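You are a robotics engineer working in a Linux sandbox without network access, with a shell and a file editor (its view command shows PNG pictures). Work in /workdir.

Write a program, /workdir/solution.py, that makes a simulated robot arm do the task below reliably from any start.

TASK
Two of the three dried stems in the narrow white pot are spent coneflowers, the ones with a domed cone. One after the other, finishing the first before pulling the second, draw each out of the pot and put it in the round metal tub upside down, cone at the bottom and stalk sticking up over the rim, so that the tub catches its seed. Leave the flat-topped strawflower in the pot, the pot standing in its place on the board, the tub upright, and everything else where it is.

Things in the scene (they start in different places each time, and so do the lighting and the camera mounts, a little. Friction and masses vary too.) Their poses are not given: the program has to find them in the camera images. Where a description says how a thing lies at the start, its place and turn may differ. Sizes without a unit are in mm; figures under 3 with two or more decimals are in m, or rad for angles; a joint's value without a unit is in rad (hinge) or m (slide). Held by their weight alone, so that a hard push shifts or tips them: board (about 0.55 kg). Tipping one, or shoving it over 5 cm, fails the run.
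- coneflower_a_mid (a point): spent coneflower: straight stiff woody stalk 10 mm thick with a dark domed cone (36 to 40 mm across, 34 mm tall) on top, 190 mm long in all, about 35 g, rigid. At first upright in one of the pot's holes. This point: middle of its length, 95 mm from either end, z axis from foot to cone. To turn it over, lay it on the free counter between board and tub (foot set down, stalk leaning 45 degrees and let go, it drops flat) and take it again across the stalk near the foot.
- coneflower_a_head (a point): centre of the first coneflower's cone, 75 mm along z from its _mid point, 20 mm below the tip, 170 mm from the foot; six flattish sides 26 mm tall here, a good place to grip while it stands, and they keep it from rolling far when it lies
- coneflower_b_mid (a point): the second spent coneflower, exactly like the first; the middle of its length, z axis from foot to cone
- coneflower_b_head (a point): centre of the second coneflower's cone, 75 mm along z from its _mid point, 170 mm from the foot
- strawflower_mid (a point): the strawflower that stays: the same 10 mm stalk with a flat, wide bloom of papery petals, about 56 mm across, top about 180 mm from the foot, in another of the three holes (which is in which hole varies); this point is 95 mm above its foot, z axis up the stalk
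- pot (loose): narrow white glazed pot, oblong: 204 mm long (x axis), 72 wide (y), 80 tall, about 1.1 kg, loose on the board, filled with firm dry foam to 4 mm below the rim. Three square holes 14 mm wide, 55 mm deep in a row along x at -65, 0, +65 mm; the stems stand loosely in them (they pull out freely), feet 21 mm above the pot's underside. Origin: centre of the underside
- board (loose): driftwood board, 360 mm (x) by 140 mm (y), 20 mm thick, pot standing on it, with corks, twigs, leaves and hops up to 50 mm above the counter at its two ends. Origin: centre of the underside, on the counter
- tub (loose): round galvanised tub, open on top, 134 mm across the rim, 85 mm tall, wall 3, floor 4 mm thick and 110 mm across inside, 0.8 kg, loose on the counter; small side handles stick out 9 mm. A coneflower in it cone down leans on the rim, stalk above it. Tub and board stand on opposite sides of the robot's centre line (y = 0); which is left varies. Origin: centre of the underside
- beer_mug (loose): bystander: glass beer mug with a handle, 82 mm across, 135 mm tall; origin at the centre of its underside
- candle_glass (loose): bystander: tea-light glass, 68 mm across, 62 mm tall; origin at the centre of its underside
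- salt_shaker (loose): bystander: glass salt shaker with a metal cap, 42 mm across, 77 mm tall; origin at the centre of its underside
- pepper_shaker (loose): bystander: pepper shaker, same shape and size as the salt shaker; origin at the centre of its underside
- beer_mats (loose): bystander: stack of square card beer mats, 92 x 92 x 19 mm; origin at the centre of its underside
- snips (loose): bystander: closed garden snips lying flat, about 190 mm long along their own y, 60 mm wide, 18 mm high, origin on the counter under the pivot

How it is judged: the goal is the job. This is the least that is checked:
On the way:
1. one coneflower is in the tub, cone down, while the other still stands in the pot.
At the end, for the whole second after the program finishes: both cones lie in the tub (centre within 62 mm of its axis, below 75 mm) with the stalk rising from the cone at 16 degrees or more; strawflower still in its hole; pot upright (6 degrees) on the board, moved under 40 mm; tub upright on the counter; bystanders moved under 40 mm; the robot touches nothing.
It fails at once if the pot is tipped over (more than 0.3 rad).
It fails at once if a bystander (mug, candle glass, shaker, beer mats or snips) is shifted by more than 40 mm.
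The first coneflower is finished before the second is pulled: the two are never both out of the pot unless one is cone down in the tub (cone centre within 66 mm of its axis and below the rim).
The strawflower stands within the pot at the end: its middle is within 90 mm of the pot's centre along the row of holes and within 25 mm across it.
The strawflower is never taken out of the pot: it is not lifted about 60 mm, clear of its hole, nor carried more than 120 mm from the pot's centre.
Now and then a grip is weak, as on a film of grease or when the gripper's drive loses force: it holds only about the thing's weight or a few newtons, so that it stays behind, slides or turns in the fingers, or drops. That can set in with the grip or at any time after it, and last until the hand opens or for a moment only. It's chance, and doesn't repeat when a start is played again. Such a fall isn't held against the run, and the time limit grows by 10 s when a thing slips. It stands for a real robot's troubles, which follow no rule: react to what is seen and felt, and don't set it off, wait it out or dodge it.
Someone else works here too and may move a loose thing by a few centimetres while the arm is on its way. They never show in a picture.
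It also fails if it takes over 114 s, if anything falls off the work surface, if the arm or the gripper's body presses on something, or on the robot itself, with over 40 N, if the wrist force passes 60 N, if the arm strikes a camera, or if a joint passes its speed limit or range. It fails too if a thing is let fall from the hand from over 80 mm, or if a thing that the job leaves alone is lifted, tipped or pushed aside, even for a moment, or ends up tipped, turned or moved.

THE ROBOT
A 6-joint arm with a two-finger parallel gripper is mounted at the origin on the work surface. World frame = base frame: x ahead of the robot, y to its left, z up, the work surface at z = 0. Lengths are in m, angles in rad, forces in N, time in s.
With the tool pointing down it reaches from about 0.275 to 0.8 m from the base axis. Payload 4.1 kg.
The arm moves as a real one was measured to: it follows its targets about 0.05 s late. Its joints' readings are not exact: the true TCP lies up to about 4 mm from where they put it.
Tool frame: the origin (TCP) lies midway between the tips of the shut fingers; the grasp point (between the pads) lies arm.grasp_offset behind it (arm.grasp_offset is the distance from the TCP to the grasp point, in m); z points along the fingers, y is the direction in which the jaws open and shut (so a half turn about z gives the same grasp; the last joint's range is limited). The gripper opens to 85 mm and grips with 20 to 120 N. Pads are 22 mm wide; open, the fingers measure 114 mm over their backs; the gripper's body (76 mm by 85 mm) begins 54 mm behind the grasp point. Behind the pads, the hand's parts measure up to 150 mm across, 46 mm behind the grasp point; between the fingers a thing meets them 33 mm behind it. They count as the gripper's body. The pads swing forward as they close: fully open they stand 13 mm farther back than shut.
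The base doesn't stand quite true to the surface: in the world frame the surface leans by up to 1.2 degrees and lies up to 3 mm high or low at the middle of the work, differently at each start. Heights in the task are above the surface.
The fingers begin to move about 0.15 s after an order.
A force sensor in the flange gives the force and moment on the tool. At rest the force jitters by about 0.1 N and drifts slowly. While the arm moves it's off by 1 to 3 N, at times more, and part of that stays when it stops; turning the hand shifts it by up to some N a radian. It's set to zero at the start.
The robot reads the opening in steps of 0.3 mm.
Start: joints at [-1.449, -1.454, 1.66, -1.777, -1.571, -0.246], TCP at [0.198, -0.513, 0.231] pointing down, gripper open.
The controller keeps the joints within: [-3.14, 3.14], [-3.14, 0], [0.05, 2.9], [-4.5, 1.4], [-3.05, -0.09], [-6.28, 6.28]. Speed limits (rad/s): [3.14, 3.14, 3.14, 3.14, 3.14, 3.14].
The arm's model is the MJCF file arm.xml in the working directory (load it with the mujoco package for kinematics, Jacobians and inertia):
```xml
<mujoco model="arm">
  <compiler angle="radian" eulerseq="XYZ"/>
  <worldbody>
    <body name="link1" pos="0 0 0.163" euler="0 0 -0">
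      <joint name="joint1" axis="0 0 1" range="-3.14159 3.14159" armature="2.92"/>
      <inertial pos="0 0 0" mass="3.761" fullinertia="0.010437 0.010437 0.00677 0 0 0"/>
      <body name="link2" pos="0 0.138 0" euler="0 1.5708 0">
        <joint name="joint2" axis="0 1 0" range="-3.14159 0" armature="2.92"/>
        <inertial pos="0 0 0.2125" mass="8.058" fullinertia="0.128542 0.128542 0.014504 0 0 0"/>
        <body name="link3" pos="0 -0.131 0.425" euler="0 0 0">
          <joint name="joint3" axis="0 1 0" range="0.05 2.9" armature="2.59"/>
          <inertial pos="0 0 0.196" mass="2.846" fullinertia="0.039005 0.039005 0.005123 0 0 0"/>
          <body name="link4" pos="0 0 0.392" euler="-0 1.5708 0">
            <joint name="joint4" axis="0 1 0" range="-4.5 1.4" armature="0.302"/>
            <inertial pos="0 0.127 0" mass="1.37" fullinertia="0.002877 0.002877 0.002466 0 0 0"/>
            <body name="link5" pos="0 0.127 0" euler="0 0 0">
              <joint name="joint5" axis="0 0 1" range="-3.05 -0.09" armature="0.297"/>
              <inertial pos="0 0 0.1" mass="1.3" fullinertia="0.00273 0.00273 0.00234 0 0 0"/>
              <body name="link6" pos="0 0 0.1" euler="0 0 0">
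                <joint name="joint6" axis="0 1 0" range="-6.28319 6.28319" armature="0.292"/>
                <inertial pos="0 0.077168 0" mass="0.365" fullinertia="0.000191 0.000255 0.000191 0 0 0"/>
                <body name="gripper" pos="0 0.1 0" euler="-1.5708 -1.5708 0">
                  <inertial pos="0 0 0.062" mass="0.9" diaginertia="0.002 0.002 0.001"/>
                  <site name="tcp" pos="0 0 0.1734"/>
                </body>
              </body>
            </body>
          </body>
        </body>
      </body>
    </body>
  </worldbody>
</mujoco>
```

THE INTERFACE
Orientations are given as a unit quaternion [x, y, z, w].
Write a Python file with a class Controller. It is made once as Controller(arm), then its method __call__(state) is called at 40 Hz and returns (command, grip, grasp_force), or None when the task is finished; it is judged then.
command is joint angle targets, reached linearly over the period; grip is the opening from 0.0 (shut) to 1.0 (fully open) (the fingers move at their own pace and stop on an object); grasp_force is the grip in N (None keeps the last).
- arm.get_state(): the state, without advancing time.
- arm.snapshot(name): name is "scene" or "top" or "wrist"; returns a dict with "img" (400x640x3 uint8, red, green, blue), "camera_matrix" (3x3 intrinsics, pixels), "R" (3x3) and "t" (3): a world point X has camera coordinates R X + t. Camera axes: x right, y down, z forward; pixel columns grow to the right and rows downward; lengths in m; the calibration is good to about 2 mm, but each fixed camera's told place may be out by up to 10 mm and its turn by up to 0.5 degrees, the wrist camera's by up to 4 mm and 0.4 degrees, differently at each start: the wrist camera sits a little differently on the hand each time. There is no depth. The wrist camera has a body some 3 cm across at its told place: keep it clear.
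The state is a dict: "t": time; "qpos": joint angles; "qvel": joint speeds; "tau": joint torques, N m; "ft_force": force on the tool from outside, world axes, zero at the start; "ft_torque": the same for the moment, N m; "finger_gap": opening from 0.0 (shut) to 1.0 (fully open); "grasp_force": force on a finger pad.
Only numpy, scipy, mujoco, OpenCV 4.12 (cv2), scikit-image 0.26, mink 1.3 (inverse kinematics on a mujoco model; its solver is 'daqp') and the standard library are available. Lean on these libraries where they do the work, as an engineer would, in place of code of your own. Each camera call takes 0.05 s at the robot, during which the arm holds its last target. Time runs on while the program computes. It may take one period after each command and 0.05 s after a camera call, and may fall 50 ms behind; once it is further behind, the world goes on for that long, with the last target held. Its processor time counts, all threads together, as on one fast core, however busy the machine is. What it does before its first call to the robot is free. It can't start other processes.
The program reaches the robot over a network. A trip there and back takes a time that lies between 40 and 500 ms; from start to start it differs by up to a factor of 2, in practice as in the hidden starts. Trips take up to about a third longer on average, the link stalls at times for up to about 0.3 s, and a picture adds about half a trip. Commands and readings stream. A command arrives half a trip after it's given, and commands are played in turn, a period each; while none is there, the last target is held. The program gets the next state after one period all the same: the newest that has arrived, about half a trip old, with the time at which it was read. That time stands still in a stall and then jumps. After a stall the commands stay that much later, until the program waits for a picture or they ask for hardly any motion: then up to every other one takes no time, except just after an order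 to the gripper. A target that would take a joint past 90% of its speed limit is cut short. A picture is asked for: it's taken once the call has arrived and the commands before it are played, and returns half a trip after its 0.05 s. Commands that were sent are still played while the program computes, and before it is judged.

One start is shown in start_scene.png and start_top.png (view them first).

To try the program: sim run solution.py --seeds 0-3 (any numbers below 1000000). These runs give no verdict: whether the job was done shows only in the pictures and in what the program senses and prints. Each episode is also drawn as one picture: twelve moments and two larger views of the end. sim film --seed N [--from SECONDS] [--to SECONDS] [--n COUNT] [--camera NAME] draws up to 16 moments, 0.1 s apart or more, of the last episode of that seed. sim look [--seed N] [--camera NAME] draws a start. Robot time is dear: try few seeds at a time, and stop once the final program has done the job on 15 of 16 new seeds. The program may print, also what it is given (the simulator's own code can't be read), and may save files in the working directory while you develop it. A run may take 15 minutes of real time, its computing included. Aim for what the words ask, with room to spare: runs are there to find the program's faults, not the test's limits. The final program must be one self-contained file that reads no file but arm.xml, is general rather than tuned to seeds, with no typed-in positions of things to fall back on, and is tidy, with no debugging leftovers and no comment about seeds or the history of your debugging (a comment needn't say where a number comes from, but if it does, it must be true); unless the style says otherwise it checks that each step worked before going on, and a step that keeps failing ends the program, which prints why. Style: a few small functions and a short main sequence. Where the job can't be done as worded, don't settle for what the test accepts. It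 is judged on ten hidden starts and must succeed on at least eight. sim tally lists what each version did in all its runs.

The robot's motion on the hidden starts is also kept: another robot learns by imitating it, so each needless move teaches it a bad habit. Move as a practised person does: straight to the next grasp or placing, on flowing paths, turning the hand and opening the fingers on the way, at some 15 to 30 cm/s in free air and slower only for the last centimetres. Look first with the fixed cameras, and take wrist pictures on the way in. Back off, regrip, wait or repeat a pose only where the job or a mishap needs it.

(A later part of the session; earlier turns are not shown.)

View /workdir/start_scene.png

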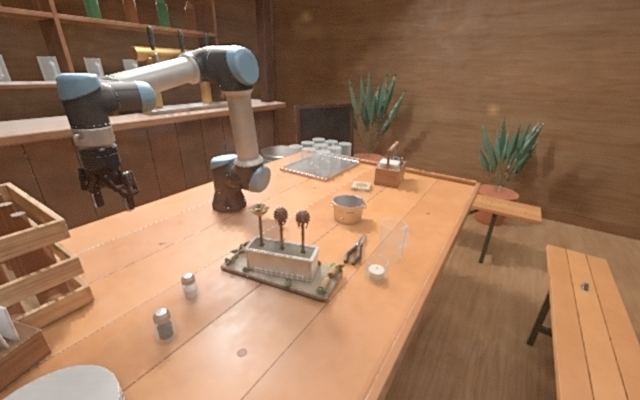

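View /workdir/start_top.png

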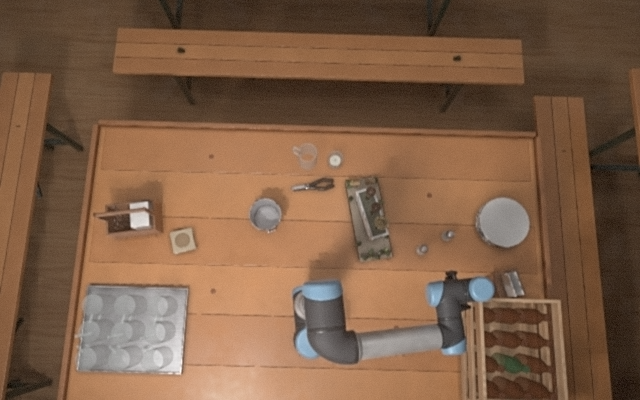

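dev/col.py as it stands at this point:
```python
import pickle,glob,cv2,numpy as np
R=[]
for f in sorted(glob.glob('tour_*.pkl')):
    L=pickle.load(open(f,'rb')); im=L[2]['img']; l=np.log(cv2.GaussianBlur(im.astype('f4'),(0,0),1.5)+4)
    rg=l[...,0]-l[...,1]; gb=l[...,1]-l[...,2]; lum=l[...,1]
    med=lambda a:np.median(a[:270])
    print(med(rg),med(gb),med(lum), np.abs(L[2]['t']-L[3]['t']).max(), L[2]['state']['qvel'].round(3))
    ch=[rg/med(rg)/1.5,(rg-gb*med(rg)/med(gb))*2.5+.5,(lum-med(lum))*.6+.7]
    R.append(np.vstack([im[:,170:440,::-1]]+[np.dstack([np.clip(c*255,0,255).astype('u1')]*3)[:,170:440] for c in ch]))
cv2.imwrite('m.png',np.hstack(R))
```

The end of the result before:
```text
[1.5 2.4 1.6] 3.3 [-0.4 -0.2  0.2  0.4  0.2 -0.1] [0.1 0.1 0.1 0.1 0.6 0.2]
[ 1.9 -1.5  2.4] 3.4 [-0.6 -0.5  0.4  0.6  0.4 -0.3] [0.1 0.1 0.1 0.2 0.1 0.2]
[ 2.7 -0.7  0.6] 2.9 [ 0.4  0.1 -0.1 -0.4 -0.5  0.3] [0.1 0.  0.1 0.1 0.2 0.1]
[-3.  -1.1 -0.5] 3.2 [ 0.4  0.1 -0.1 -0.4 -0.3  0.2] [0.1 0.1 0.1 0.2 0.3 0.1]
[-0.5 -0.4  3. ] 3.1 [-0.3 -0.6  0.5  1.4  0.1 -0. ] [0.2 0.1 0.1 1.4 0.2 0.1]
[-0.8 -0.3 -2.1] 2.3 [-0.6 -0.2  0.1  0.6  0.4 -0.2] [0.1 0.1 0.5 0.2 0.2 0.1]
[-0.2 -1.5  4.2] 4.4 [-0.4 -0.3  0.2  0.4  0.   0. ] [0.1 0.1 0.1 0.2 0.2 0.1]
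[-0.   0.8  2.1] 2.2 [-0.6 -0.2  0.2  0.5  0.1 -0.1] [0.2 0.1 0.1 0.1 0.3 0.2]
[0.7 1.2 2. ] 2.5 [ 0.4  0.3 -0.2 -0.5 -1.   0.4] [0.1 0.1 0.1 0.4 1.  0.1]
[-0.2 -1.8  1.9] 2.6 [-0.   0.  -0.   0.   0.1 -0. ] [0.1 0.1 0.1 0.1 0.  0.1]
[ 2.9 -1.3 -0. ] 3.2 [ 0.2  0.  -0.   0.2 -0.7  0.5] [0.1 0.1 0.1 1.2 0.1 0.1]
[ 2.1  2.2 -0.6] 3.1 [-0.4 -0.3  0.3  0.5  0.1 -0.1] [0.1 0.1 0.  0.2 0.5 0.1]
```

```bash
cd /workdir; cat > solution.py <<'E'
"""Put the two coneflowers of the pot upside down in the tub, one after the other.

Each is drawn out by its cone, laid on the counter between board and tub, taken
again near its foot and lowered cone first into the tub.

A hand pose is [x, y, z, heading, tilt] of the TCP. The jaws open across the
heading and the wrist camera trails it. Tilt 0 points straight down; a positive
tilt swings the fingers back, against the heading.
"""
from collections import deque

import cv2
import mink
import mujoco
import numpy as np
from scipy.optimize import least_squares
from scipy.spatial.transform import Rotation

cv2.setNumThreads(1)

PERIOD = 0.025
UP = np.array([0.0, 0.0, 1.0])
WORK_CENTRE, WORK_HALF = np.array([0.54, 0.0, 0.0]), (0.24, 0.46)  # area that is searched

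POT_RIM, HOLES, HEAD_HEIGHT = 0.100, (-0.065, 0.0, 0.065), 0.211
TUB_RIM, TUB_RADIUS, TUB_FLOOR = 0.085, 0.067, 0.004
STEM, CONE_RADIUS, STALK_RADIUS = 0.170, 0.019, 0.005  # STEM: foot to centre of cone
LYING_RISE = CONE_RADIUS - STALK_RADIUS  # cone above foot, flat on the counter

OPEN, OPEN_CONE, OPEN_STALK = 0.085, 0.062, 0.032
GRIP_FORCE, BUMP_FORCE = 40.0, 20.0
FAST, MEDIUM, SLOW = 0.28, 0.16, 0.06
TURN_RATE, TILT_RATE = 1.5, 1.0
CONE_DEPTH, STALK_DEPTH = 0.016, 0.0065  # how far behind the TCP each is gripped
STALK_GRIP = 0.058  # where the stalk is gripped, from its foot
LAY_REACH = 0.345  # the foot is set down this far ahead of the base
LEAN, DIP = np.radians(55), np.radians(46)  # of the stalk: from upright when laid, from level in the tub
TRIES = 5


class Mishap(Exception):
    """A step did not work."""


def along(heading):
    return np.array([np.cos(heading), np.sin(heading), 0.0])


def across(heading):
    return along(heading + np.pi / 2)


def unit(v):
    return v / np.linalg.norm(v, axis=-1, keepdims=True)


def tool_axes(heading, tilt):
    return Rotation.from_euler("ZY", [heading, np.pi + tilt]).as_matrix()


def pose(point, heading, tilt=0.0, depth=0.0):
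    """The hand pose that has `point` lying `depth` behind the TCP."""
    return np.r_[point + depth * tool_axes(heading, tilt)[:, 2], heading, tilt]


def level(point, z):
    return np.r_[point[:2], z]


# ---------------------------------------------------------------- seeing

class View:
    """One picture: its geometry, and colour maps that are high on each kind of thing."""

    def __init__(self, shot):
        self.projection = shot["camera_matrix"] @ shot["R"]
        self.eye = -shot["R"].T @ shot["t"]
        r, g, b = cv2.split(np.log(cv2.GaussianBlur(np.float32(shot["img"]), (0, 0), 0.8) + 6))
        rg, gb = r - g, g - b
        counter = (rg[::8, ::8] > 0.15) & (gb[::8, ::8] > 0.12)
        redder = rg - gb * np.median(rg[::8, ::8][counter] / gb[::8, ::8][counter])
        self.white, self.dark, self.grey = b, -r, b - r
        self.cone = np.clip(np.minimum(redder / 0.06, gb / 0.12), 0, 1)
        self.stalk = np.clip(np.minimum(-redder / 0.06, rg / 0.08), 0, 1)

    def pixel(self, points):
        p = (points - self.eye) @ self.projection.T
        return p[..., :2] / p[..., 2:]

    def at_height(self, point, z):
        """The point at height z on the line of sight through `point`."""
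        return self.eye + (point - self.eye) * (z - self.eye[2]) / (point[2] - self.eye[2])


def sample(image, pixels):
    return cv2.remap(image, np.float32(pixels), None, cv2.INTER_LINEAR, borderMode=cv2.BORDER_REPLICATE)


def grid(half, step):
    x, y = np.meshgrid(*(step * np.arange(-int(h / step), int(h / step) + 1) for h in half), indexing="ij")
    return np.dstack([x, y, 0 * x])


def match(view, image, pattern, size, centre, half, step, headings=(0.0,)):
    """Best (contrast, point, heading) of a flat +1/-1 pattern in the level plane round `centre`."""
    patch = grid((size, size), step)
    points = centre + grid(np.add(half, size), step)
    plan, middle = sample(image, view.pixel(points)), len(patch) // 2
    results = []
    for heading in headings:
        t = pattern(patch @ along(heading), patch @ across(heading))
        t = np.float32((t > 0) / (t > 0).sum() - (t < 0) / (t < 0).sum())
        _, score, _, (j, i) = cv2.minMaxLoc(cv2.matchTemplate(plan, t, cv2.TM_CCORR))
        results.append((score, points[i + middle, j + middle], heading))
    return max(results, key=lambda result: result[0])


def pot_pattern(u, v):
    out = np.maximum(abs(u) - 0.102, abs(v) - 0.036)
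    return 1.0 * (abs(out + 0.004) < 0.004) - (abs(out + 0.016) < 0.004) - (abs(out - 0.008) < 0.004)


def disc_pattern(radius):
    return lambda u, v: 1.0 * (np.hypot(u, v) < radius) - (abs(np.hypot(u, v) - radius - 0.014) < 0.008)


def fit_outline(sights, outline, guess, spread, reaches=(10, 5, 3)):
    """Fit outline(x, eye) -> (points, outward normals) to where each (view, image) falls off."""
    x = guess = np.array(guess, float)
    for reach in reaches:
        steps, edges = np.arange(-reach - 1, reach + 1.1, 0.25), []
        for view, image in sights:
            points, normals = outline(x, view.eye)
            p = view.pixel(points)
            n = unit(view.pixel(points + 0.001 * normals) - p)
            profile = sample(image, p[:, None] + n[:, None] * steps[:, None])
            fall = profile[:, :-8] - profile[:, 8:]
            seen = (fall.max(1) > 0.3 * np.median(fall.max(1))) & np.all((p > 0) & (p < image.shape[::-1]), 1)
            edges.append((view, p + n * steps[4 + fall.argmax(1), None], n * seen[:, None]))

        def misfit(x):
            errors = [((view.pixel(outline(x, view.eye)[0]) - p) * n).sum(1) for view, p, n in edges]
            return np.concatenate(errors + [(x - guess) / spread])

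        x = least_squares(misfit, x, loss="soft_l1", f_scale=0.7, x_scale=spread, max_nfev=12).x
    return x


def ring(centre, axis, radius, count=48):
    u = unit(np.cross(axis, [1.0, 0.1, 0.0]))
    angles = np.linspace(0, 2 * np.pi, count, endpoint=False)[:, None]
    normals = np.cos(angles) * u + np.sin(angles) * np.cross(unit(axis), u)
    return centre + radius * normals, normals


def cone_outline(centre, eye):
    return ring(centre, eye - centre, CONE_RADIUS)


def stalk_outline(foot, direction, eye):
    """Both sides of the stalk and the end of its foot."""
    side = unit(np.cross(direction, eye - foot))
    axis = foot + np.linspace(0.006, 0.140, 20)[:, None] * direction
    end = foot + np.linspace(-0.002, 0.002, 10)[:, None] * side
    normals = np.repeat([side, -side, -direction], [20, 20, 10], axis=0)
    return np.vstack([axis + STALK_RADIUS * side, axis - STALK_RADIUS * side, end]), normals


def camera_shift(view, tcp, axes):
    """The wrist camera's true place less its told one, in the tool frame, from the open pads."""
    edges = [([0.0095, 0.0448, -0.0145], [0.0095, 0.0473, -0.0145], [1, 0, 0]),
             ([0.006, 0.0428, -0.013], [-0.006, 0.0428, -0.013], [0, -1, 0]),
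             ([-0.011, 0.0428, -0.020], [-0.011, 0.0428, -0.032], [0, -1, 0])]
    points = np.vstack([np.linspace(a, b, 8) * [1, s, 1] for a, b, _ in edges for s in (1, -1)])
    normals = np.vstack([np.tile(n, (8, 1)) * [1, s, 1] for _, _, n in edges for s in (1, -1)])
    return fit_outline([(view, view.dark)], lambda x, eye: (tcp + (points - x) @ axes.T, normals @ axes.T),
                       np.zeros(3), np.full(3, 0.004), (18, 8, 3))


def find_pot(view, near, half, step, headings):
    """Centre of the pot's rim and the heading of its row of holes."""
    score, centre, heading = match(view, view.white, pot_pattern, 0.12, level(near, POT_RIM), half, step, headings)
    if score < 0.12:
        raise Mishap("the pot is not to be seen")
    return centre, heading


def find_tub(view, near, half):
    """Centre of the tub's rim."""
    score, centre, _ = match(view, view.grey, disc_pattern(TUB_RADIUS), 0.09, level(near, TUB_RIM), half, 0.004)
    if score < 0.15:
        raise Mishap("the tub is not to be seen")
    return fit_outline([(view, view.grey)], lambda x, eye: ring(x, UP, TUB_RADIUS), centre, np.full(3, 0.002), (6, 3))


def find_cones(view, centre, half):
    """Centres of the cones seen round `centre`, their heights judged by their size."""
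    image, cones = view.cone.copy(), []
    for _ in range(3):
        score, point, _ = match(view, image, disc_pattern(CONE_RADIUS), 0.042, centre, half, 0.002)
        if score < 0.4:
            break
        cones.append(fit_outline([(view, view.cone)], cone_outline, point, np.array([0.01, 0.01, 0.01])))
        cv2.fillConvexPoly(image, np.int32(view.pixel(cone_outline(cones[-1], view.eye)[0])), 0)
    return cones


def standing_cones(view, pot, heading):
    """Centres of the cones that stand over the pot's holes, nearest to the robot first."""
    cones = []
    for hole in HOLES:
        head = level(pot + hole * along(heading), HEAD_HEIGHT)
        score, point, _ = match(view, view.cone, disc_pattern(CONE_RADIUS), 0.042, head, (0.016, 0.016), 0.001)
        if score > 0.35:
            cones.append(point)
    return cones


def cones_in_tub(view, tub):
    cones = find_cones(view, level(tub, 0.03), (0.05, 0.05))
    return [c for c in cones if c[2] < 0.07 and np.linalg.norm((c - tub)[:2]) < 0.055]


def find_stem(views, cone):
    """(foot, cone) of the stem whose cone is seen at `cone`. One view supposes that it lies flat."""
    view = views[-1]
    headings = np.radians(np.arange(-180, 180, 1.0))
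    cone = view.at_height(cone, CONE_RADIUS) if len(views) == 1 else cone
    feet = cone - STEM * np.array([along(h) for h in headings]) - LYING_RISE * UP
    axes = np.linspace(feet, cone, 30, axis=1)[:, :24]
    sides = 0.012 * np.array([across(h) for h in headings])[:, None]
    centre, left, right = (sample(view.stalk, view.pixel(axes + s * sides)) for s in (0, 1, -1))
    scores = (centre - np.maximum(left, right)).mean(1)
    if scores.max() < 0.2:
        return None

    def ends(x):
        direction = np.cos(x[4]) * along(x[3]) + np.sin(x[4]) * UP
        return x[:3] - STEM * direction, direction

    def outline(x, eye):
        foot, direction = ends(x)
        dome = [part[np.argsort(cone_outline(x[:3], eye)[1] @ direction)[-28:]] for part in cone_outline(x[:3], eye)]
        return tuple(map(np.vstack, zip(dome, stalk_outline(foot, direction, eye))))

    x = fit_outline([(v, v.cone + v.stalk) for v in views], outline,
                    np.r_[cone, headings[scores.argmax()], LYING_RISE / STEM],
                    np.array([0.01, 0.01, 0.01, 0.1, 0.002 if len(views) == 1 else 0.1]))
    return ends(x)[0], x[:3]


# ---------------------------------------------------------------- moving

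class Hand:
    """Streams smooth moves to the arm. Its generators yield commands and are sent states."""

    def __init__(self, arm):
        self.kinematics = mink.Configuration(mujoco.MjModel.from_xml_path("arm.xml"))
        self.task = mink.FrameTask("tcp", "site", position_cost=1.0, orientation_cost=0.3)
        self.arm, self.state = arm, arm.get_state()
        self.kinematics.update(self.state["qpos"])
        tcp = self.kinematics.get_transform_frame_to_world("tcp", "site")
        x_axis = tcp.rotation().as_matrix()[:, 0]
        self.pose = pose(tcp.translation(), np.arctan2(-x_axis[1], -x_axis[0]))
        self.opening, self.held = OPEN, None
        self.shift = camera_shift(View(arm.snapshot("wrist")), self.pose[:3], self.axes)

    @property
    def axes(self):
        return tool_axes(*self.pose[3:])

    @property
    def gap(self):
        return self.state["finger_gap"] * OPEN

    def look(self):
        view = View(self.arm.snapshot("wrist"))
        view.eye += self.axes @ self.shift
        return view

    def step(self, target):
        self.pose = target
        self.task.set_target(mink.SE3.from_rotation_and_translation(mink.SO3.from_matrix(self.axes), target[:3]))
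        for _ in range(2):
            self.kinematics.integrate_inplace(mink.solve_ik(self.kinematics, [self.task], 1.0, "daqp", 1e-6), 1.0)
        self.state = yield self.kinematics.q, self.opening / OPEN, GRIP_FORCE

    def move(self, *legs):
        """Pass through the (pose, speed) legs with rounded corners; brake on a bump or a loss."""
        path = [self.pose]
        for target, speed in legs:
            change = abs(target - path[-1])
            duration = max(np.linalg.norm(change[:3]) / speed, change[3] / TURN_RATE, change[4] / TILT_RATE)
            path.extend(np.linspace(path[-1], target, int(duration / PERIOD) + 2)[1:])
        weights = np.hanning(18)[1:-1]
        recent = deque([self.pose] * len(weights), len(weights))
        rest_force, trouble = self.state["ft_force"], None
        for point in path[1:]:
            recent.append(point)
            yield from self.step(np.average(recent, 0, weights))
            if np.linalg.norm(self.state["ft_force"] - rest_force) > BUMP_FORCE:
                trouble = "the hand bumped into something"
            elif self.held and self.gap < 0.5 * self.held:
                trouble = "the coneflower slipped from the fingers"
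            if trouble:
                break
        for _ in weights[1:]:
            recent.append(recent[-1])
            yield from self.step(np.average(recent, 0, weights))
        if trouble:
            raise Mishap(trouble)

    def wait_until(self, done):
        for _ in range(int(3.0 / PERIOD)):
            if done():
                return
            yield from self.step(self.pose)
        raise Mishap("the fingers did not respond")

    def grasp(self, width):
        self.opening = 0.0
        yield from self.wait_until(lambda: self.gap < 0.5 * width or
                                   (self.gap < width + 0.008 and self.state["grasp_force"] > 5))
        if self.gap < 0.5 * width:
            raise Mishap("the fingers shut on nothing")
        self.held = width

    def release(self, opening):
        clear = min(self.gap + 0.010, opening - 0.003)
        self.opening, self.held = opening, None
        yield from self.wait_until(lambda: self.gap > clear)


# ---------------------------------------------------------------- the job

class Job:
    def __init__(self, arm):
        self.hand = Hand(arm)
        top = View(arm.snapshot("top"))
        self.pot, self.row = find_pot(top, WORK_CENTRE, WORK_HALF, 0.004, np.radians(np.arange(-90, 90, 4)))
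        self.tub = find_tub(top, WORK_CENTRE, WORK_HALF)

    def over_pot(self):
        """Go above the pot and return the cones that stand in it."""
        hand = self.hand
        above = pose(level(self.pot, 0.295), self.row)
        hand.opening = OPEN
        rise = hand.pose + 0.3 * (above - hand.pose)
        rise[2] = max(rise[2], 0.29)
        yield from hand.move((rise, FAST), (above, FAST))
        view = hand.look()
        self.pot, self.row = find_pot(view, self.pot, (0.06, 0.06), 0.002, self.row + np.radians(np.arange(-12, 13, 2)))
        return standing_cones(view, self.pot, self.row)

    def draw_out(self, cone):
        hand = self.hand
        hand.opening = OPEN_CONE
        yield from hand.move((pose(cone + 0.055 * UP, self.row), FAST), (pose(cone + 0.01 * UP, self.row), MEDIUM),
                             (pose(cone, self.row, 0, CONE_DEPTH), SLOW * 1.5))
        yield from hand.grasp(2 * CONE_RADIUS)

    def lay_down(self, cone):
        hand = self.hand
        foot = np.array([LAY_REACH, (self.pot[1] + self.tub[1]) / 2, 0.006])
        aside = 0.06 * across(self.row) * np.sign((foot - cone) @ across(self.row))
        legs = [(pose(cone + 0.03 * UP, self.row, 0, CONE_DEPTH), MEDIUM),
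                (pose(cone + 0.095 * UP, self.row, 0, CONE_DEPTH), FAST),
                (pose(cone + 0.095 * UP + aside, self.row, 0.1, CONE_DEPTH), FAST),
                (pose(foot + (STEM + 0.01) * UP + 0.015 * along(0), 0, 0.55, CONE_DEPTH), FAST)]
        for lean, tilt in zip(np.linspace(0.35, LEAN, 4), np.linspace(0.65, LEAN, 4)):
            legs.append((pose(foot + STEM * (np.sin(lean) * along(0) + np.cos(lean) * UP), 0, tilt, CONE_DEPTH), MEDIUM))
        yield from hand.move(*legs)
        yield from hand.release(OPEN)
        return foot, foot + STEM * along(0)

    def pick_up(self, foot, cone):
        hand = self.hand
        heading = np.arctan2(*(cone - foot)[1::-1])
        yield from hand.move((pose(level((foot + cone) / 2, 0.13), heading), MEDIUM))
        view = hand.look()
        cones = find_cones(view, level(cone, CONE_RADIUS), (0.07, 0.08))
        stem = find_stem([view], cones[0]) if cones else None
        if stem is None:
            raise Mishap("the coneflower is not where it was laid")
        foot, cone = stem
        heading = np.arctan2(*(cone - foot)[1::-1])
        point = foot + STALK_GRIP * unit(cone - foot)
        hand.opening = OPEN_STALK
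        yield from hand.move((pose(point + 0.05 * UP, heading), MEDIUM), (pose(point + 0.012 * UP, heading), MEDIUM),
                             (pose(point, heading, 0, STALK_DEPTH), SLOW))
        yield from hand.grasp(2 * STALK_RADIUS)

    def put_in_tub(self, done):
        hand = self.hand
        heading = -0.5 * np.arctan2(self.tub[1], self.tub[0])
        above = pose(level(self.tub - 0.035 * along(heading), 0.225), heading)
        lift = hand.pose + np.r_[0.05 * UP, 0, 0]
        rise = lift + 0.35 * (above - lift)
        rise[2] = 0.19
        yield from hand.move((lift, MEDIUM), (rise, FAST), (above, FAST))
        view = hand.look()
        self.tub = find_tub(view, self.tub, (0.06, 0.06))
        others = cones_in_tub(view, self.tub)
        side = -np.sign((others[0] - self.tub) @ across(heading)) if others else 1.0
        cone = level(self.tub + 0.016 * along(heading) + side * 0.021 * across(heading), 0.032)
        length, droop = STEM - STALK_GRIP, -LYING_RISE / STEM
        point = cone + length * (np.sin(DIP) * UP - np.cos(DIP) * along(heading))
        final = pose(point, heading, DIP - droop, STALK_DEPTH)
        yield from hand.move((final + np.r_[0.07 * UP, 0, -0.1], FAST), (final + np.r_[0.02 * UP, 0, 0], MEDIUM), (final, SLOW * 1.5))
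        yield from hand.release(OPEN_STALK)
        yield from hand.move((pose(point, heading, final[4], -0.03), MEDIUM), (above, FAST))
        cones = cones_in_tub(hand.look(), self.tub)
        print("in tub", [(c - self.tub * [1, 1, 0]).round(3) for c in cones])
        if len(cones) <= done:
            raise Mishap("the cone is not in the tub")

    def run(self):
        for done in range(2):
            cones = yield from self.over_pot()
            yield from self.draw_out(cones[0])
            stem = yield from self.lay_down(cones[0])
            yield from self.pick_up(*stem)
            yield from self.put_in_tub(done)


class Controller:
    def __init__(self, arm):
        self.steps = self.main(arm)
        self.started = False

    @staticmethod
    def main(arm):
        try:
            yield from Job(arm).run()
        except Mishap as why:
            print("Stopped:", why)

    def __call__(self, state):
        message, self.started = state if self.started else None, True
        try:
            return self.steps.send(message)
        except StopIteration:
            return None
E
cat > dev/hook.py <<'E'

import pickle as _pk, time as _tm, traceback as _tb
_C=Controller
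class _Arm:
    def __init__(s,a): s.a=a; s.shots=[]; s.grasp_offset=a.grasp_offset
    def get_state(s): return s.a.get_state()
    def snapshot(s,n):
        d=s.a.snapshot(n); e=dict(d); e['name']=n; e['state']=s.a.get_state(); e['by']=[f.name for f in _tb.extract_stack()[-4:-1]]
        if _H: e['pose']=_H[0].pose; e['shift']=getattr(_H[0],'shift',np.zeros(3))
        s.shots.append(e); return d
_H=[]
_hi=Hand.__init__
def _init(s,a): _H.append(s); _hi(s,a)
Hand.__init__=_init
class Controller:
    def __init__(s,arm): s.arm=_Arm(arm); s.c=_C(s.arm); s.log=[]
    def __call__(s,st):
        t=_tm.process_time()
        try: r=s.c(st)
        except Exception: print(_tb.format_exc()); r=None
        if r is not None: s.log.append(np.r_[st['t'],_H[0].pose,r[1],st['finger_gap']*.085,st['grasp_force'],st['ft_force'],st['qpos'],_tm.process_time()-t])
        else:
            n='/workdir/dev/logs/%d.pkl'%(_tm.time()*1000); print(n); _pk.dump(dict(shots=s.arm.shots,log=np.array(s.log)),open(n,'wb'))
        return r
E
mkdir -p dev/logs; cd dev; cat > t2.py <<'E'
import sys; sys.path.insert(0,'..')
from solution import *
import solution as S, glob,pickle,time
om=S.match
def m(*a,**k):
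    r=om(*a,**k); print('  %.2f'%r[0],end=''); return r
S.match=m
for f in sorted(glob.glob('tour_*.pkl')):
    L=pickle.load(open(f,'rb')); t=time.time(); top=View(L[0])
    pot,row=find_pot(top, WORK_CENTRE, WORK_HALF, 0.004, np.radians(np.arange(-90, 90, 4))); tub=find_tub(top,WORK_CENTRE, WORK_HALF)
    print(pot,row,tub.round(3),[c.round(3) for c in standing_cones(top,pot,row)],time.time()-t);t=time.time()
    sh=camera_shift(View(L[1]),L[1]['pose'][:3],tool_axes(*L[1]['pose'][3:]))
    v=View(L[2]); v.eye+=tool_axes(*L[2]['pose'][3:])@sh
    pot,row=find_pot(v,pot,(0.06, 0.06), 0.002, row + np.radians(np.arange(-12, 13, 2)))
    print(pot,row,[c.round(3) for c in standing_cones(v,pot,row)],time.time()-t,sh.round(4));t=time.time()
    v=View(L[4]); v.eye+=tool_axes(*L[4]['pose'][3:])@sh
    tub=find_tub(v,tub,(.06,.06)); print(tub.round(3),cones_in_tub(v,tub),time.time()-t);print()
E
python t2.py
```

```text
  0.25  0.43  0.45  0.47  0.00[ 0.376 -0.356  0.1  ] 0.03490658503988659 [0.528 0.251 0.086] [array([ 0.314, -0.362,  0.211]), array([ 0.38 , -0.366,  0.211])] 0.06503057479858398
  0.64  0.61  0.71  0.00[ 0.378 -0.352  0.1  ] 0.03490658503988659 [array([ 0.314, -0.354,  0.211]), array([ 0.377, -0.353,  0.211])] 0.043181657791137695 [-0.0003 -0.0003  0.0033]
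  0.46  0.15[0.524 0.282 0.084] [] 0.013652324676513672

  0.33  0.53  0.49  0.00  0.58[ 0.54  -0.164  0.1  ] 0.17453292519943295 [0.44  0.193 0.086] [array([ 0.485, -0.181,  0.211]), array([ 0.613, -0.156,  0.211])] 0.04892563819885254
  0.37  0.65  -0.00  0.80[ 0.554 -0.184  0.1  ] 0.17453292519943295 [array([ 0.492, -0.196,  0.211]), array([ 0.622, -0.172,  0.211])] 0.03831005096435547 [0.0016 0.0025 0.0016]
  0.47  0.06[0.451 0.177 0.085] [] 0.012489080429077148

  0.34  0.53  0.48  -0.00  0.56[0.476 0.18  0.1  ] -0.24434609527920614 [ 0.439 -0.224  0.085] [array([0.417, 0.198, 0.211]), array([0.547, 0.166, 0.211])] 0.046362876892089844
  0.44  0.72  -0.00  0.81[0.474 0.176 0.1  ] -0.20943951023931956 [array([0.411, 0.188, 0.211]), array([0.542, 0.158, 0.211])] 0.04193592071533203 [ 0.0028 -0.0005  0.0009]
  0.53  0.06[ 0.436 -0.227  0.079] [] 0.013936281204223633

  0.33  0.52  0.25  0.38  0.00[0.428 0.224 0.1  ] -0.17453292519943295 [ 0.427 -0.221  0.085] [array([0.429, 0.228, 0.211])] 0.04648470878601074
  0.43  0.78  0.83  0.00[0.428 0.222 0.1  ] -0.13962634015954636 [array([0.364, 0.229, 0.211]), array([0.43 , 0.22 , 0.211])] 0.03788280487060547 [ 0.002  -0.0015  0.0026]
  0.47  0.11[ 0.43  -0.221  0.084] [] 0.012408733367919922

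  0.35  0.50  0.46  0.40  0.00[ 0.536 -0.228  0.1  ] -0.10471975511965978 [0.452 0.314 0.085] [array([ 0.474, -0.232,  0.211]), array([ 0.539, -0.238,  0.211])] 0.046022653579711914
  0.54  0.80  0.85  -0.00[ 0.542 -0.234  0.1  ] -0.10471975511965978 [array([ 0.479, -0.228,  0.211]), array([ 0.543, -0.236,  0.211])] 0.03831315040588379 [-0.003  -0.001   0.0001]
  0.49  0.07[0.455 0.318 0.087] [] 0.013865232467651367

  0.28  0.50  -0.00  0.73  0.72[0.476 0.344 0.1  ] -0.24434609527920614 [ 0.478 -0.179  0.085] [array([0.483, 0.354, 0.211]), array([0.546, 0.333, 0.211])] 0.04667377471923828
  0.41  -0.00  0.74  0.74[0.488 0.344 0.1  ] -0.20943951023931956 [array([0.491, 0.343, 0.211]), array([0.556, 0.328, 0.211])] 0.040511131286621094 [-0.0006 -0.0002 -0.0021]
  0.47  0.15[ 0.489 -0.185  0.087] [] 0.013594865798950195
```

```bash
cd /workdir; cat solution.py dev/hook.py > dev/run.py; sim run dev/run.py --seeds 0-1
```

```text
seed 0: ran (15.51 s, 0.07 s of it while the program computed)
  peaks (forces smoothed over 0.04 s; joint_speed as a share of its limit): {'wrist_N': 34.91, 'joint_speed': 0.5}
  printed:
    Stopped: the hand bumped into something
    /workdir/dev/logs/1799215944656.pkl
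seed 1: ran (37.78 s, 0.12 s of it while the program computed)
  peaks (forces smoothed over 0.04 s; joint_speed as a share of its limit): {'wrist_N': 17.72, 'joint_speed': 0.5}
  printed:
    in tub [array([0.007, 0.02 , 0.053])]
    in tub []
    Stopped: the cone is not in the tub
    /workdir/dev/logs/1799215984490.pkl
seed 0 drawn, picture: /workdir/pics/film_20_0.png
seed 1 drawn, picture: /workdir/pics/film_20_1.png
2 run
```

View /workdir/pics/film_20_1.png

```bash
cd /workdir/dev; cat > show.py <<'E'
import sys,pickle,cv2,numpy as np
ims=[]
for f in sys.argv[1:]:
    D=pickle.load(open(f,'rb'))
    for s in D['shots'][2:]:
        im=s['img'][...,::-1].copy(); cv2.putText(im,'%.1f %s'%(s['state']['t'],s['by'][1]),(5,20),0,.6,(0,255,0),2); ims.append(im)
while len(ims)%3: ims.append(0*ims[0])
cv2.imwrite('m.png',np.vstack([np.hstack(ims[i:i+3]) for i in range(0,len(ims),3)]))
E
python show.py logs/*.pkl; python -c "
import pickle,glob,numpy as np
np.set_printoptions(precision=4,suppress=True,linewidth=200)
L=pickle.load(open(sorted(glob.glob('logs/*'))[0],'rb'))['log']; print(L[-110::3,:12])"
```

View /workdir/dev/m.png

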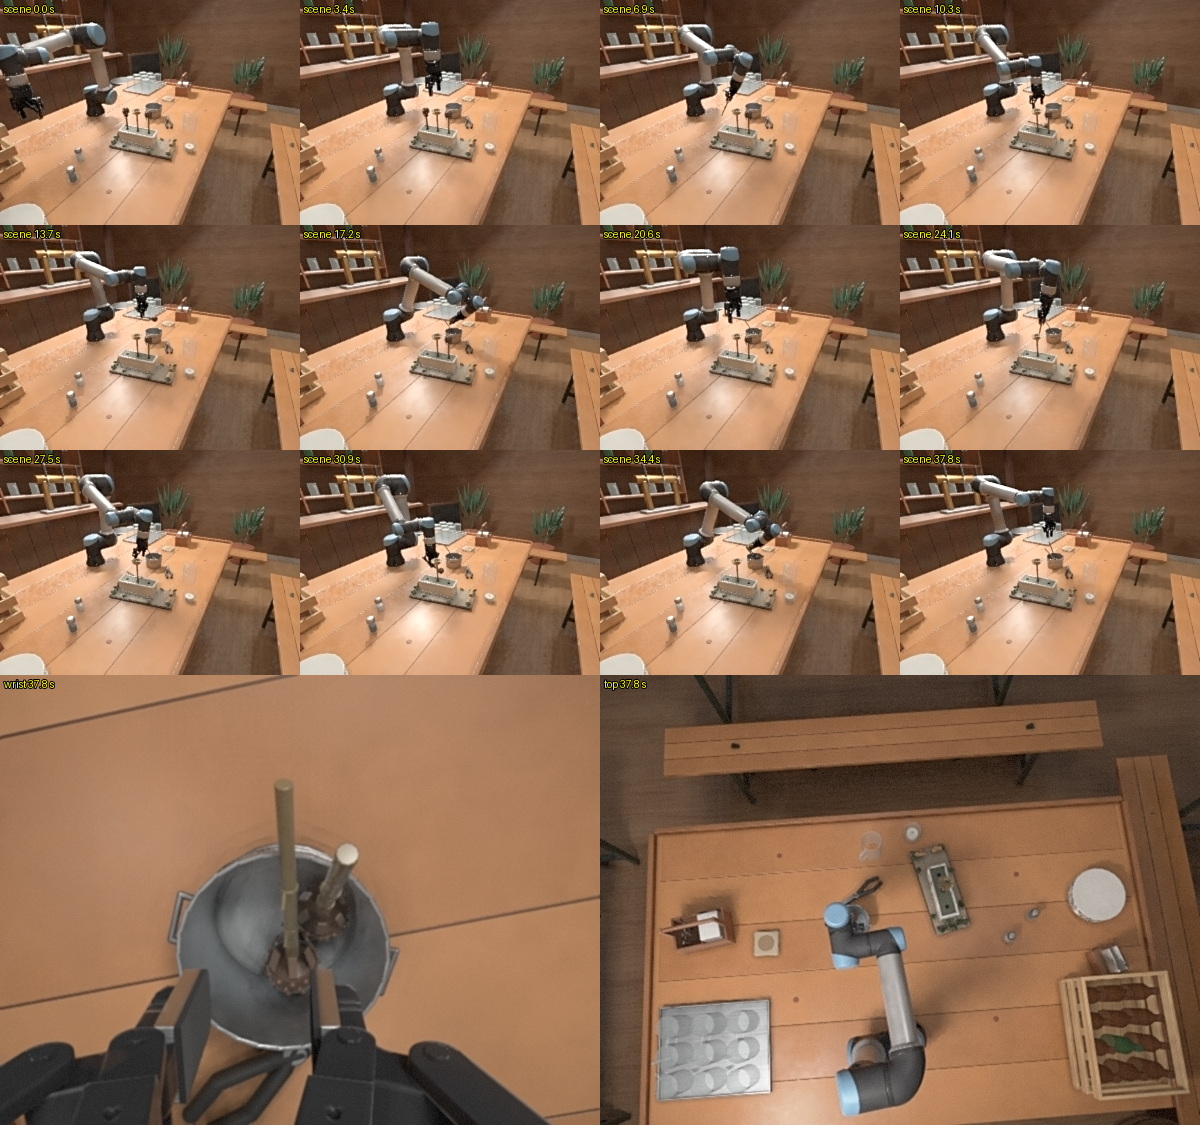

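```text
[[ 10.6167   0.4358   0.0004   0.1249   0.       0.1359   1.       0.0851   0.       2.7612  -7.7279  -1.9104]
 [ 10.6917   0.433    0.0004   0.1274   0.       0.0704   1.       0.0851   0.       3.41    -7.3107  -1.0136]
 [ 10.7667   0.4311   0.0004   0.1291   0.       0.0251   1.       0.0851   0.       2.3544  -7.5269  -1.1265]
 [ 10.8583   0.4302   0.0004   0.1298   0.       0.0044   1.       0.0851   0.       2.7163  -7.6057  -1.2614]
 [ 10.9333   0.43     0.0004   0.13     0.       0.0001   1.       0.0851   0.       3.3684  -7.8212  -1.3999]
 [ 11.5      0.43     0.0004   0.1299   0.0003   0.       0.3765   0.0851   0.       2.9448  -7.1195  -0.5193]
 [ 11.6083   0.4295   0.0007   0.1287   0.0048   0.       0.3765   0.0851   0.       2.9004  -7.2923  -0.4204]
 [ 11.6917   0.4277   0.0015   0.1247   0.0204   0.       0.3765   0.0851   0.       2.8192  -7.1945  -0.2654]
 [ 11.7167   0.4245   0.0031   0.117    0.0495   0.       0.3765   0.0851   0.       2.9084  -7.1875  -0.4526]
 [ 11.7917   0.4203   0.0052   0.1071   0.0874   0.       0.3765   0.0851   0.       3.3046  -7.2228  -0.8288]
 [ 11.9083   0.4158   0.0074   0.0966   0.1277   0.       0.3765   0.0851   0.       3.6384  -7.3896   0.5582]
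 [ 11.9833   0.4113   0.0096   0.086    0.168    0.       0.3765   0.0761   0.       3.0943  -7.2611  -0.9832]
 [ 12.025    0.407    0.0117   0.0754   0.2073   0.       0.3765   0.0706   0.       3.7257  -7.9796   0.9986]
 [ 12.1167   0.4033   0.0135   0.0647   0.2401   0.       0.3765   0.0575   0.       4.036   -7.428    0.7439]
 [ 12.2      0.4011   0.0146   0.0537   0.2603   0.       0.3765   0.0452   0.       3.6097  -7.2955   1.0417]
 [ 12.2833   0.4002   0.015    0.0425   0.2678   0.       0.3765   0.0328   0.       3.6589  -6.6355  -0.2517]
 [ 12.3583   0.4001   0.0151   0.0319   0.2688   0.       0.3765   0.032    0.       4.1093  -6.0289  -0.4901]
 [ 12.4333   0.4001   0.0151   0.0233   0.2688   0.       0.3765   0.032    0.       3.2546  -5.7174   0.3631]
 [ 12.475    0.4001   0.0151   0.017    0.2688   0.       0.3765   0.032    0.       3.011   -5.7513   0.8186]
 [ 12.5917   0.4001   0.0151   0.0124   0.2688   0.       0.3765   0.032    0.       3.0723  -5.3679   0.0825]
 [ 12.6667   0.4001   0.0151   0.0083   0.2688   0.       0.3765   0.032    0.       2.9177  -6.3271  -0.3509]
 [ 12.7417   0.4001   0.0151   0.0053   0.2688   0.       0.3765   0.032    0.       3.6187  -6.1477   0.075 ]
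 [ 12.8      0.4001   0.0151   0.0036   0.2688   0.       0.3765   0.032    0.       3.6363  -5.6905  -0.4211]
 [ 12.85     0.4001   0.0151   0.0031   0.2688   0.       0.3765   0.032    0.       3.2722  -6.083   -0.141 ]
 [ 12.9583   0.4001   0.0151   0.0031   0.2688   0.       0.       0.032    0.       3.9655  -6.2935   0.4086]
 [ 13.025    0.4001   0.0151   0.0031   0.2688   0.       0.       0.032    0.       3.8371  -6.618   -0.1279]
 [ 13.1083   0.4001   0.0151   0.0031   0.2688   0.       0.       0.032    0.       3.7807  -5.6884  -0.3812]
 [ 13.1667   0.4001   0.0151   0.0031   0.2688   0.       0.       0.032    0.       3.4683  -5.824    0.1058]
 [ 13.2417   0.4001   0.0151   0.0031   0.2688   0.       0.       0.032    5.379   -1.0274  -5.5414  10.8095]
 [ 13.3333   0.4001   0.0151   0.0031   0.2688   0.       0.       0.032    4.1669  -0.8278  -5.6272   8.2895]
 [ 13.4      0.4001   0.0151   0.0031   0.2688   0.       0.       0.032    3.837   -0.6067  -5.7231   7.8233]
 [ 13.4917   0.4001   0.0151   0.0031   0.2688   0.       0.       0.0216  21.4144 -15.6911  16.7262  42.9291]
 [ 13.5583   0.4001   0.0151   0.0033   0.2688   0.       0.       0.0115  10.7639  -0.8723   1.8438  23.708 ]
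 [ 13.6167   0.4001   0.0151   0.0041   0.2688   0.       0.       0.0082  43.9268  -0.3829  -0.3123  24.918 ]
 [ 13.6917   0.4001   0.0151   0.0055   0.2688   0.       0.       0.0082  43.9392  -0.3063  -0.1557  25.141 ]
 [ 13.75     0.4001   0.0151   0.0065   0.2688   0.       0.       0.0082  43.9418  -0.7419  -0.3875  24.9438]
 [ 13.8583   0.4001   0.0151   0.0069   0.2688   0.       0.       0.0082  43.4787  -0.2336  -0.6056  23.828 ]]
```

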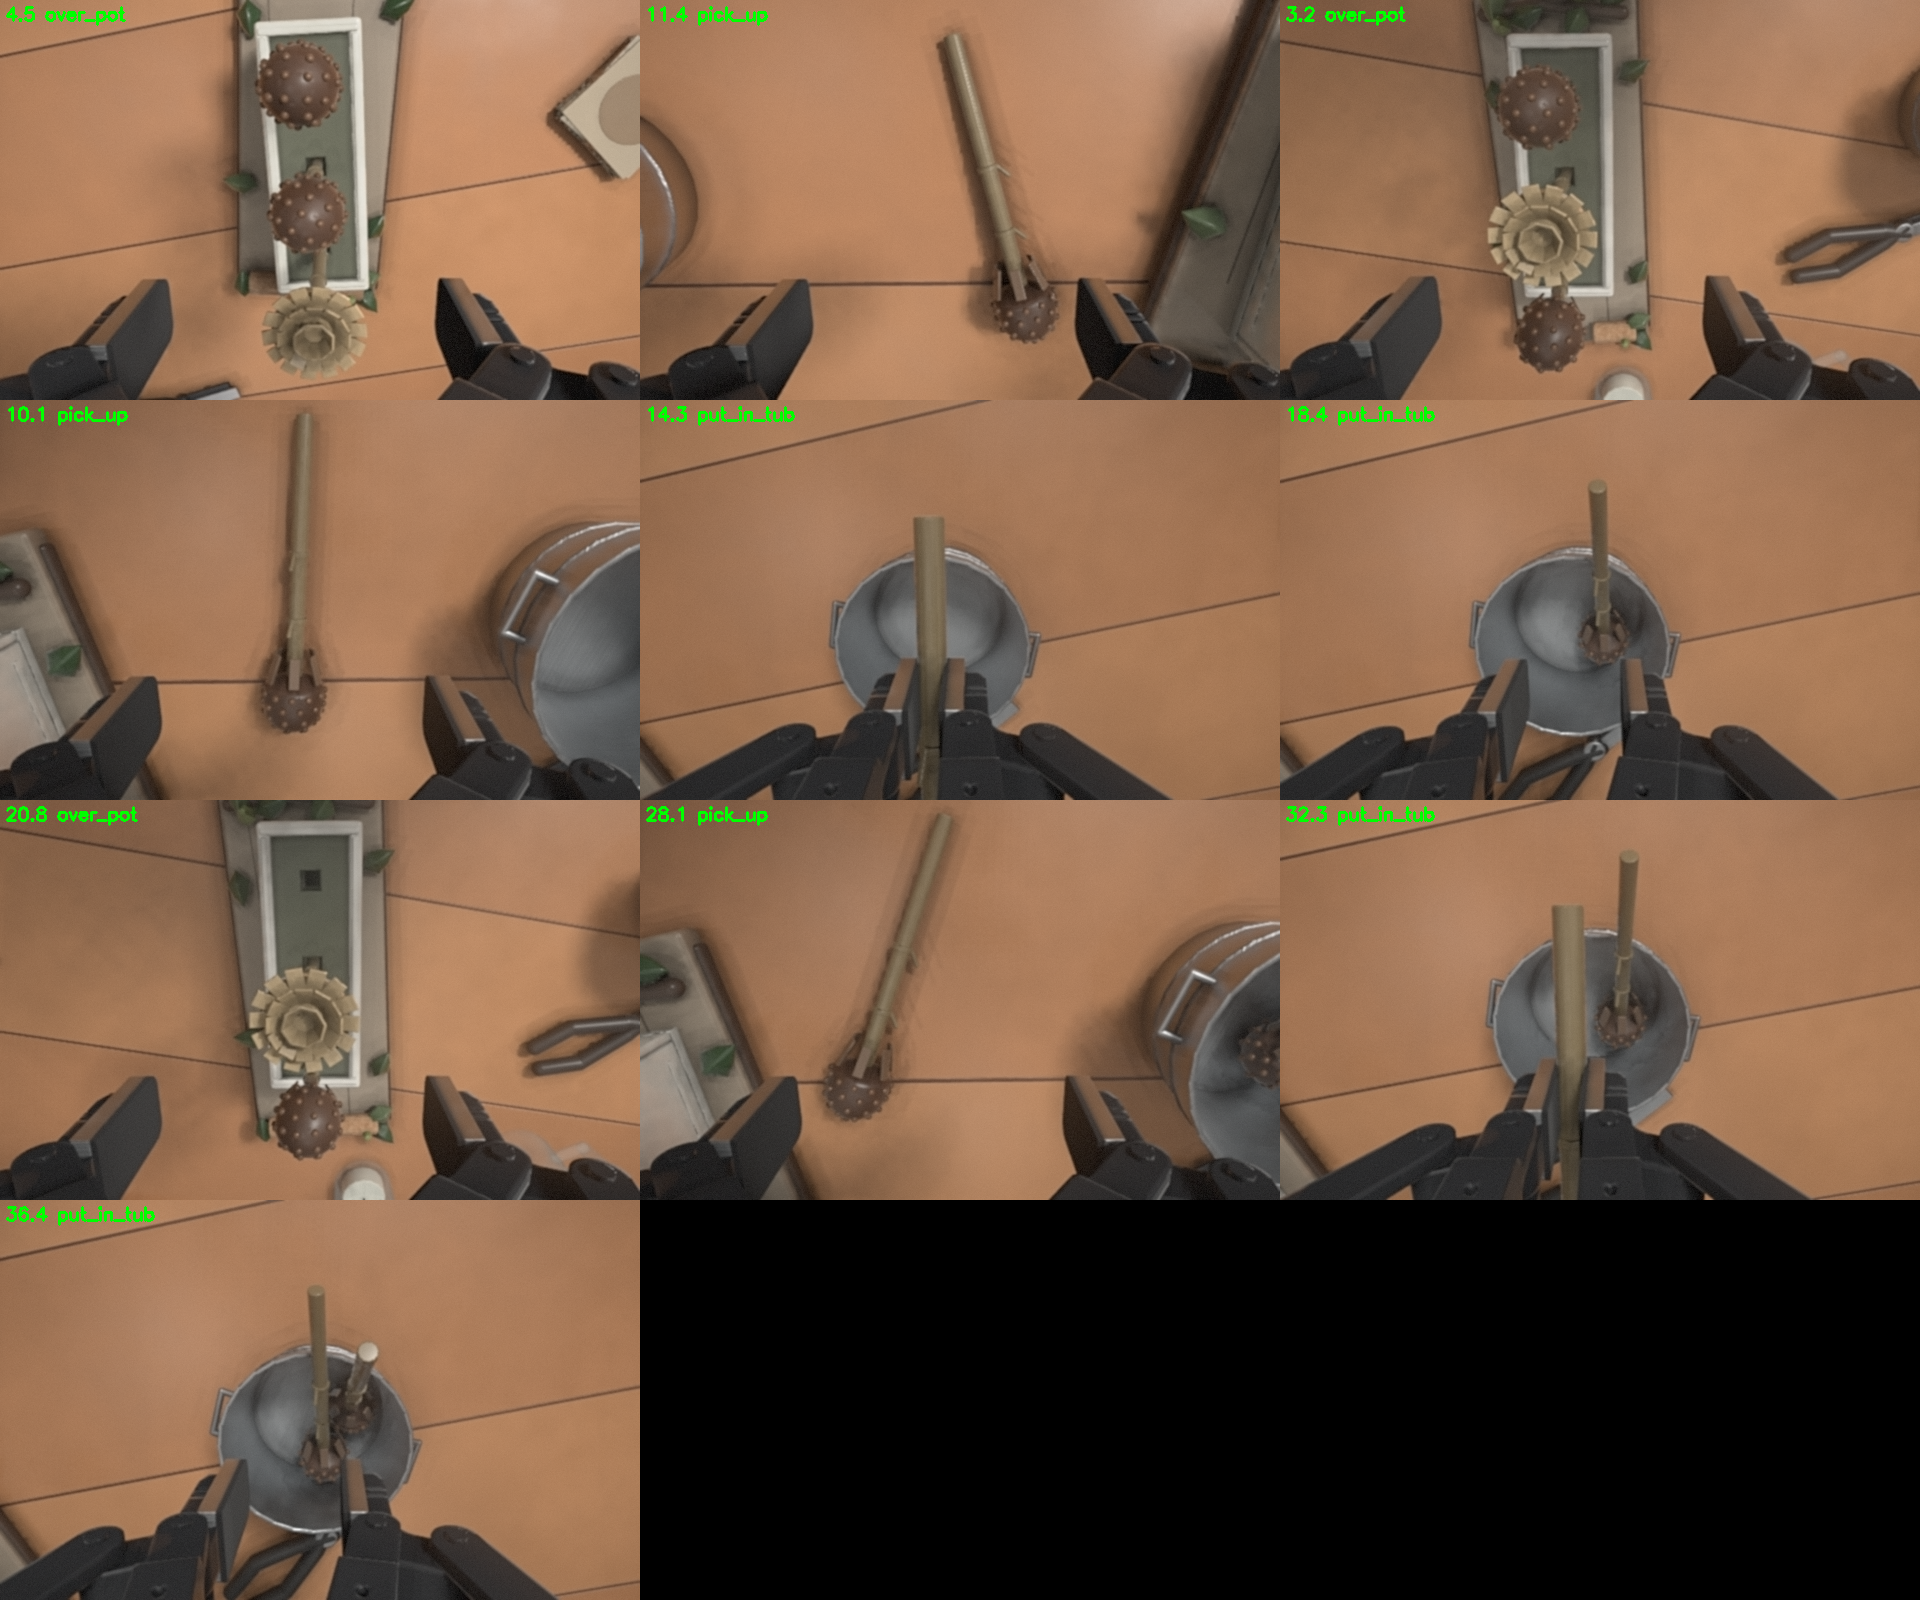

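```bash
cd /workdir; sed -i 's/pose(level((foot + cone) \/ 2, 0.13), heading)/pose(level(0.6 * foot + 0.4 * cone, 0.15), heading)/' solution.py
cat > dev/touch.py <<'E'

def _pick(self, foot, cone):
    hand=self.hand
    yield from hand.move((pose(level(0.6*foot+0.4*cone, 0.15), 0), MEDIUM))
    view=hand.look()
    foot,cone=find_stem([view],find_cones(view, level(cone, CONE_RADIUS), (0.07, 0.08))[0])
    h=np.arctan2(*(cone-foot)[1::-1]); point=foot+STALK_GRIP*unit(cone-foot)
    side=point-0.028*across(h)*np.sign(h); z=foot[2]-.005
    hand.opening=0
    yield from hand.move((pose(level(side,z+.05),h),FAST),(pose(level(side,z+.012),h),MEDIUM))
    for _ in range(20): yield from hand.step(hand.pose)
    f0=hand.state['ft_force'][2]; m=mujoco.MjModel.from_xml_path('arm.xml'); d=mujoco.MjData(m); rec=[]
    for i in range(250):
        yield from hand.step(hand.pose-[0,0,.0001,0,0])
        d.qpos[:]=hand.state['qpos']; mujoco.mj_kinematics(m,d); rec.append((d.site_xpos[0][2],hand.state['ft_force'][2]-f0))
        if rec[-1][1]>6: break
    rec=np.array(rec); k=np.where(rec[:,1]<2)[0][-1]
    print('est',round(z,4),'touch',rec[k,0].round(4),'cmd',hand.pose[2].round(4),(rec[-6:]*[1e3,1]).round(1).tolist())
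    hand.arm.shots[-1]['touch']=rec[k,0]; z=rec[k,0]; point[2]=z+.010
    yield from hand.move((pose(level(side,z+.03),h),MEDIUM))
    hand.opening=OPEN_STALK
    yield from hand.move((pose(level(point,z+.035),h),.04),(pose(point,h,0,STALK_DEPTH),SLOW))
    yield from hand.grasp(2*STALK_RADIUS)
Job.pick_up=_pick
def _cit(view,tub):
    _cit.n+=1
    return [[],[tub+[0,.02,0]],[tub+[0,.02,0]],[tub,tub]][min(_cit.n,3)]
_cit.n=-1
cones_in_tub=_cit
E
cat solution.py dev/touch.py dev/hook.py > dev/run.py; mkdir dev/old; mv dev/logs/* dev/old; sim run dev/run.py --seeds 2-7 | grep -v "in tub"
```

```text
seed 2: ran (18.43 s)
  peaks (forces smoothed over 0.04 s; joint_speed as a share of its limit): {'wrist_N': 59.9, 'joint_speed': 0.5}; upsets: ['tub was moved 19 mm at 12.3 s']
  printed:
    est -0.0001 touch -0.0004 cmd -0.0019 [[-0.1, 0.0], [-0.2, 0.0], [-0.2, 0.1], [-0.3, 0.2], [-0.4, 1.1], [-0.5, 6.1]]
    Stopped: the hand bumped into something
    /workdir/dev/logs/1799216059573.pkl
seed 3: ran (16.59 s)
  peaks (forces smoothed over 0.04 s; joint_speed as a share of its limit): {'wrist_N': 54.57, 'joint_speed': 0.58}
  printed:
    est -0.0036 touch -0.0039 cmd -0.0053 [[-3.7, 0.1], [-3.8, 0.0], [-3.9, 0.2], [-3.9, 0.8], [-4.0, 4.1], [-4.0, 8.6]]
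    Stopped: the hand bumped into something
    /workdir/dev/logs/1799216058816.pkl
seed 4: ran (17.62 s)
  peaks (forces smoothed over 0.04 s; joint_speed as a share of its limit): {'wrist_N': 43.57, 'joint_speed': 0.47}
  printed:
    est 0.0038 touch 0.0051 cmd 0.004 [[5.5, 0.1], [5.3, -0.0], [5.2, 0.0], [5.1, 0.2], [5.1, 5.2], [5.0, 10.6]]
    Stopped: the hand bumped into something
    /workdir/dev/logs/1799216060749.pkl
seed 5: ran (16.48 s, 0.05 s of it while the program computed)
  peaks (forces smoothed over 0.04 s; joint_speed as a share of its limit): {'wrist_N': 41.22, 'joint_speed': 0.57}
  printed:
    est 0.0001 touch 0.0009 cmd -0.0001 [[1.3, 0.2], [1.2, -0.0], [1.1, 0.1], [1.0, 0.1], [0.9, 1.0], [0.8, 6.2]]
    Stopped: the hand bumped into something
    /workdir/dev/logs/1799216058974.pkl
seed 6: stopped at 15.37 s: the force at the wrist passed 60 N (15.37 s, 0.07 s of it while the program computed)
  peaks (forces smoothed over 0.04 s; joint_speed as a share of its limit): {'wrist_N': 61.31, 'joint_speed': 0.52}
  printed:
    est -0.0002 touch 0.0053 cmd 0.0032 [[5.3, 0.7], [5.3, 0.7], [5.3, 0.9], [5.3, 0.6], [5.3, 0.6], [5.1, 6.5]]
seed 7: ran (12.19 s)
  peaks (forces smoothed over 0.04 s; joint_speed as a share of its limit): {'wrist_N': 4.91, 'joint_speed': 0.55}
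  printed:
    Traceback (most recent call last):
      File "/workdir/dev/run.py", line 491, in __call__
        try: r=s.c(st)
               ~~~^^^^
      File "/workdir/dev/run.py", line 441, in __call__
        return self.steps.send(message)
               ~~~~~~~~~~~~~~~^^^^^^^^^
      File "/workdir/dev/run.py", line 434, in main
        yield from Job(arm).run()
      File "/workdir/dev/run.py", line 422, in run
        yield from self.pick_up(*stem)
      File "/workdir/dev/run.py", line 449, in _pick
        foot,cone=find_stem([view],find_cones(view, level(cone, CONE_RADIUS), (0.07, 0.08))[0])
                                   ~~~~~~~~~~~~~~~~~~~~~~~~~~~~~~~~~~~~~~~~~~~~~~~~~~~~~~~~^^^
    IndexError: list index out of range
    
    /workdir/dev/logs/1799216080990.pkl
seed 2 drawn, picture: /workdir/pics/film_26_2.png
seed 3 drawn, picture: /workdir/pics/film_26_3.png
seed 4 drawn, picture: /workdir/pics/film_26_4.png
seed 5 drawn, picture: /workdir/pics/film_26_5.png
seed 6 drawn, picture: /workdir/pics/film_26_6.png
seed 7 drawn, picture: /workdir/pics/film_26_7.png
6 run
```

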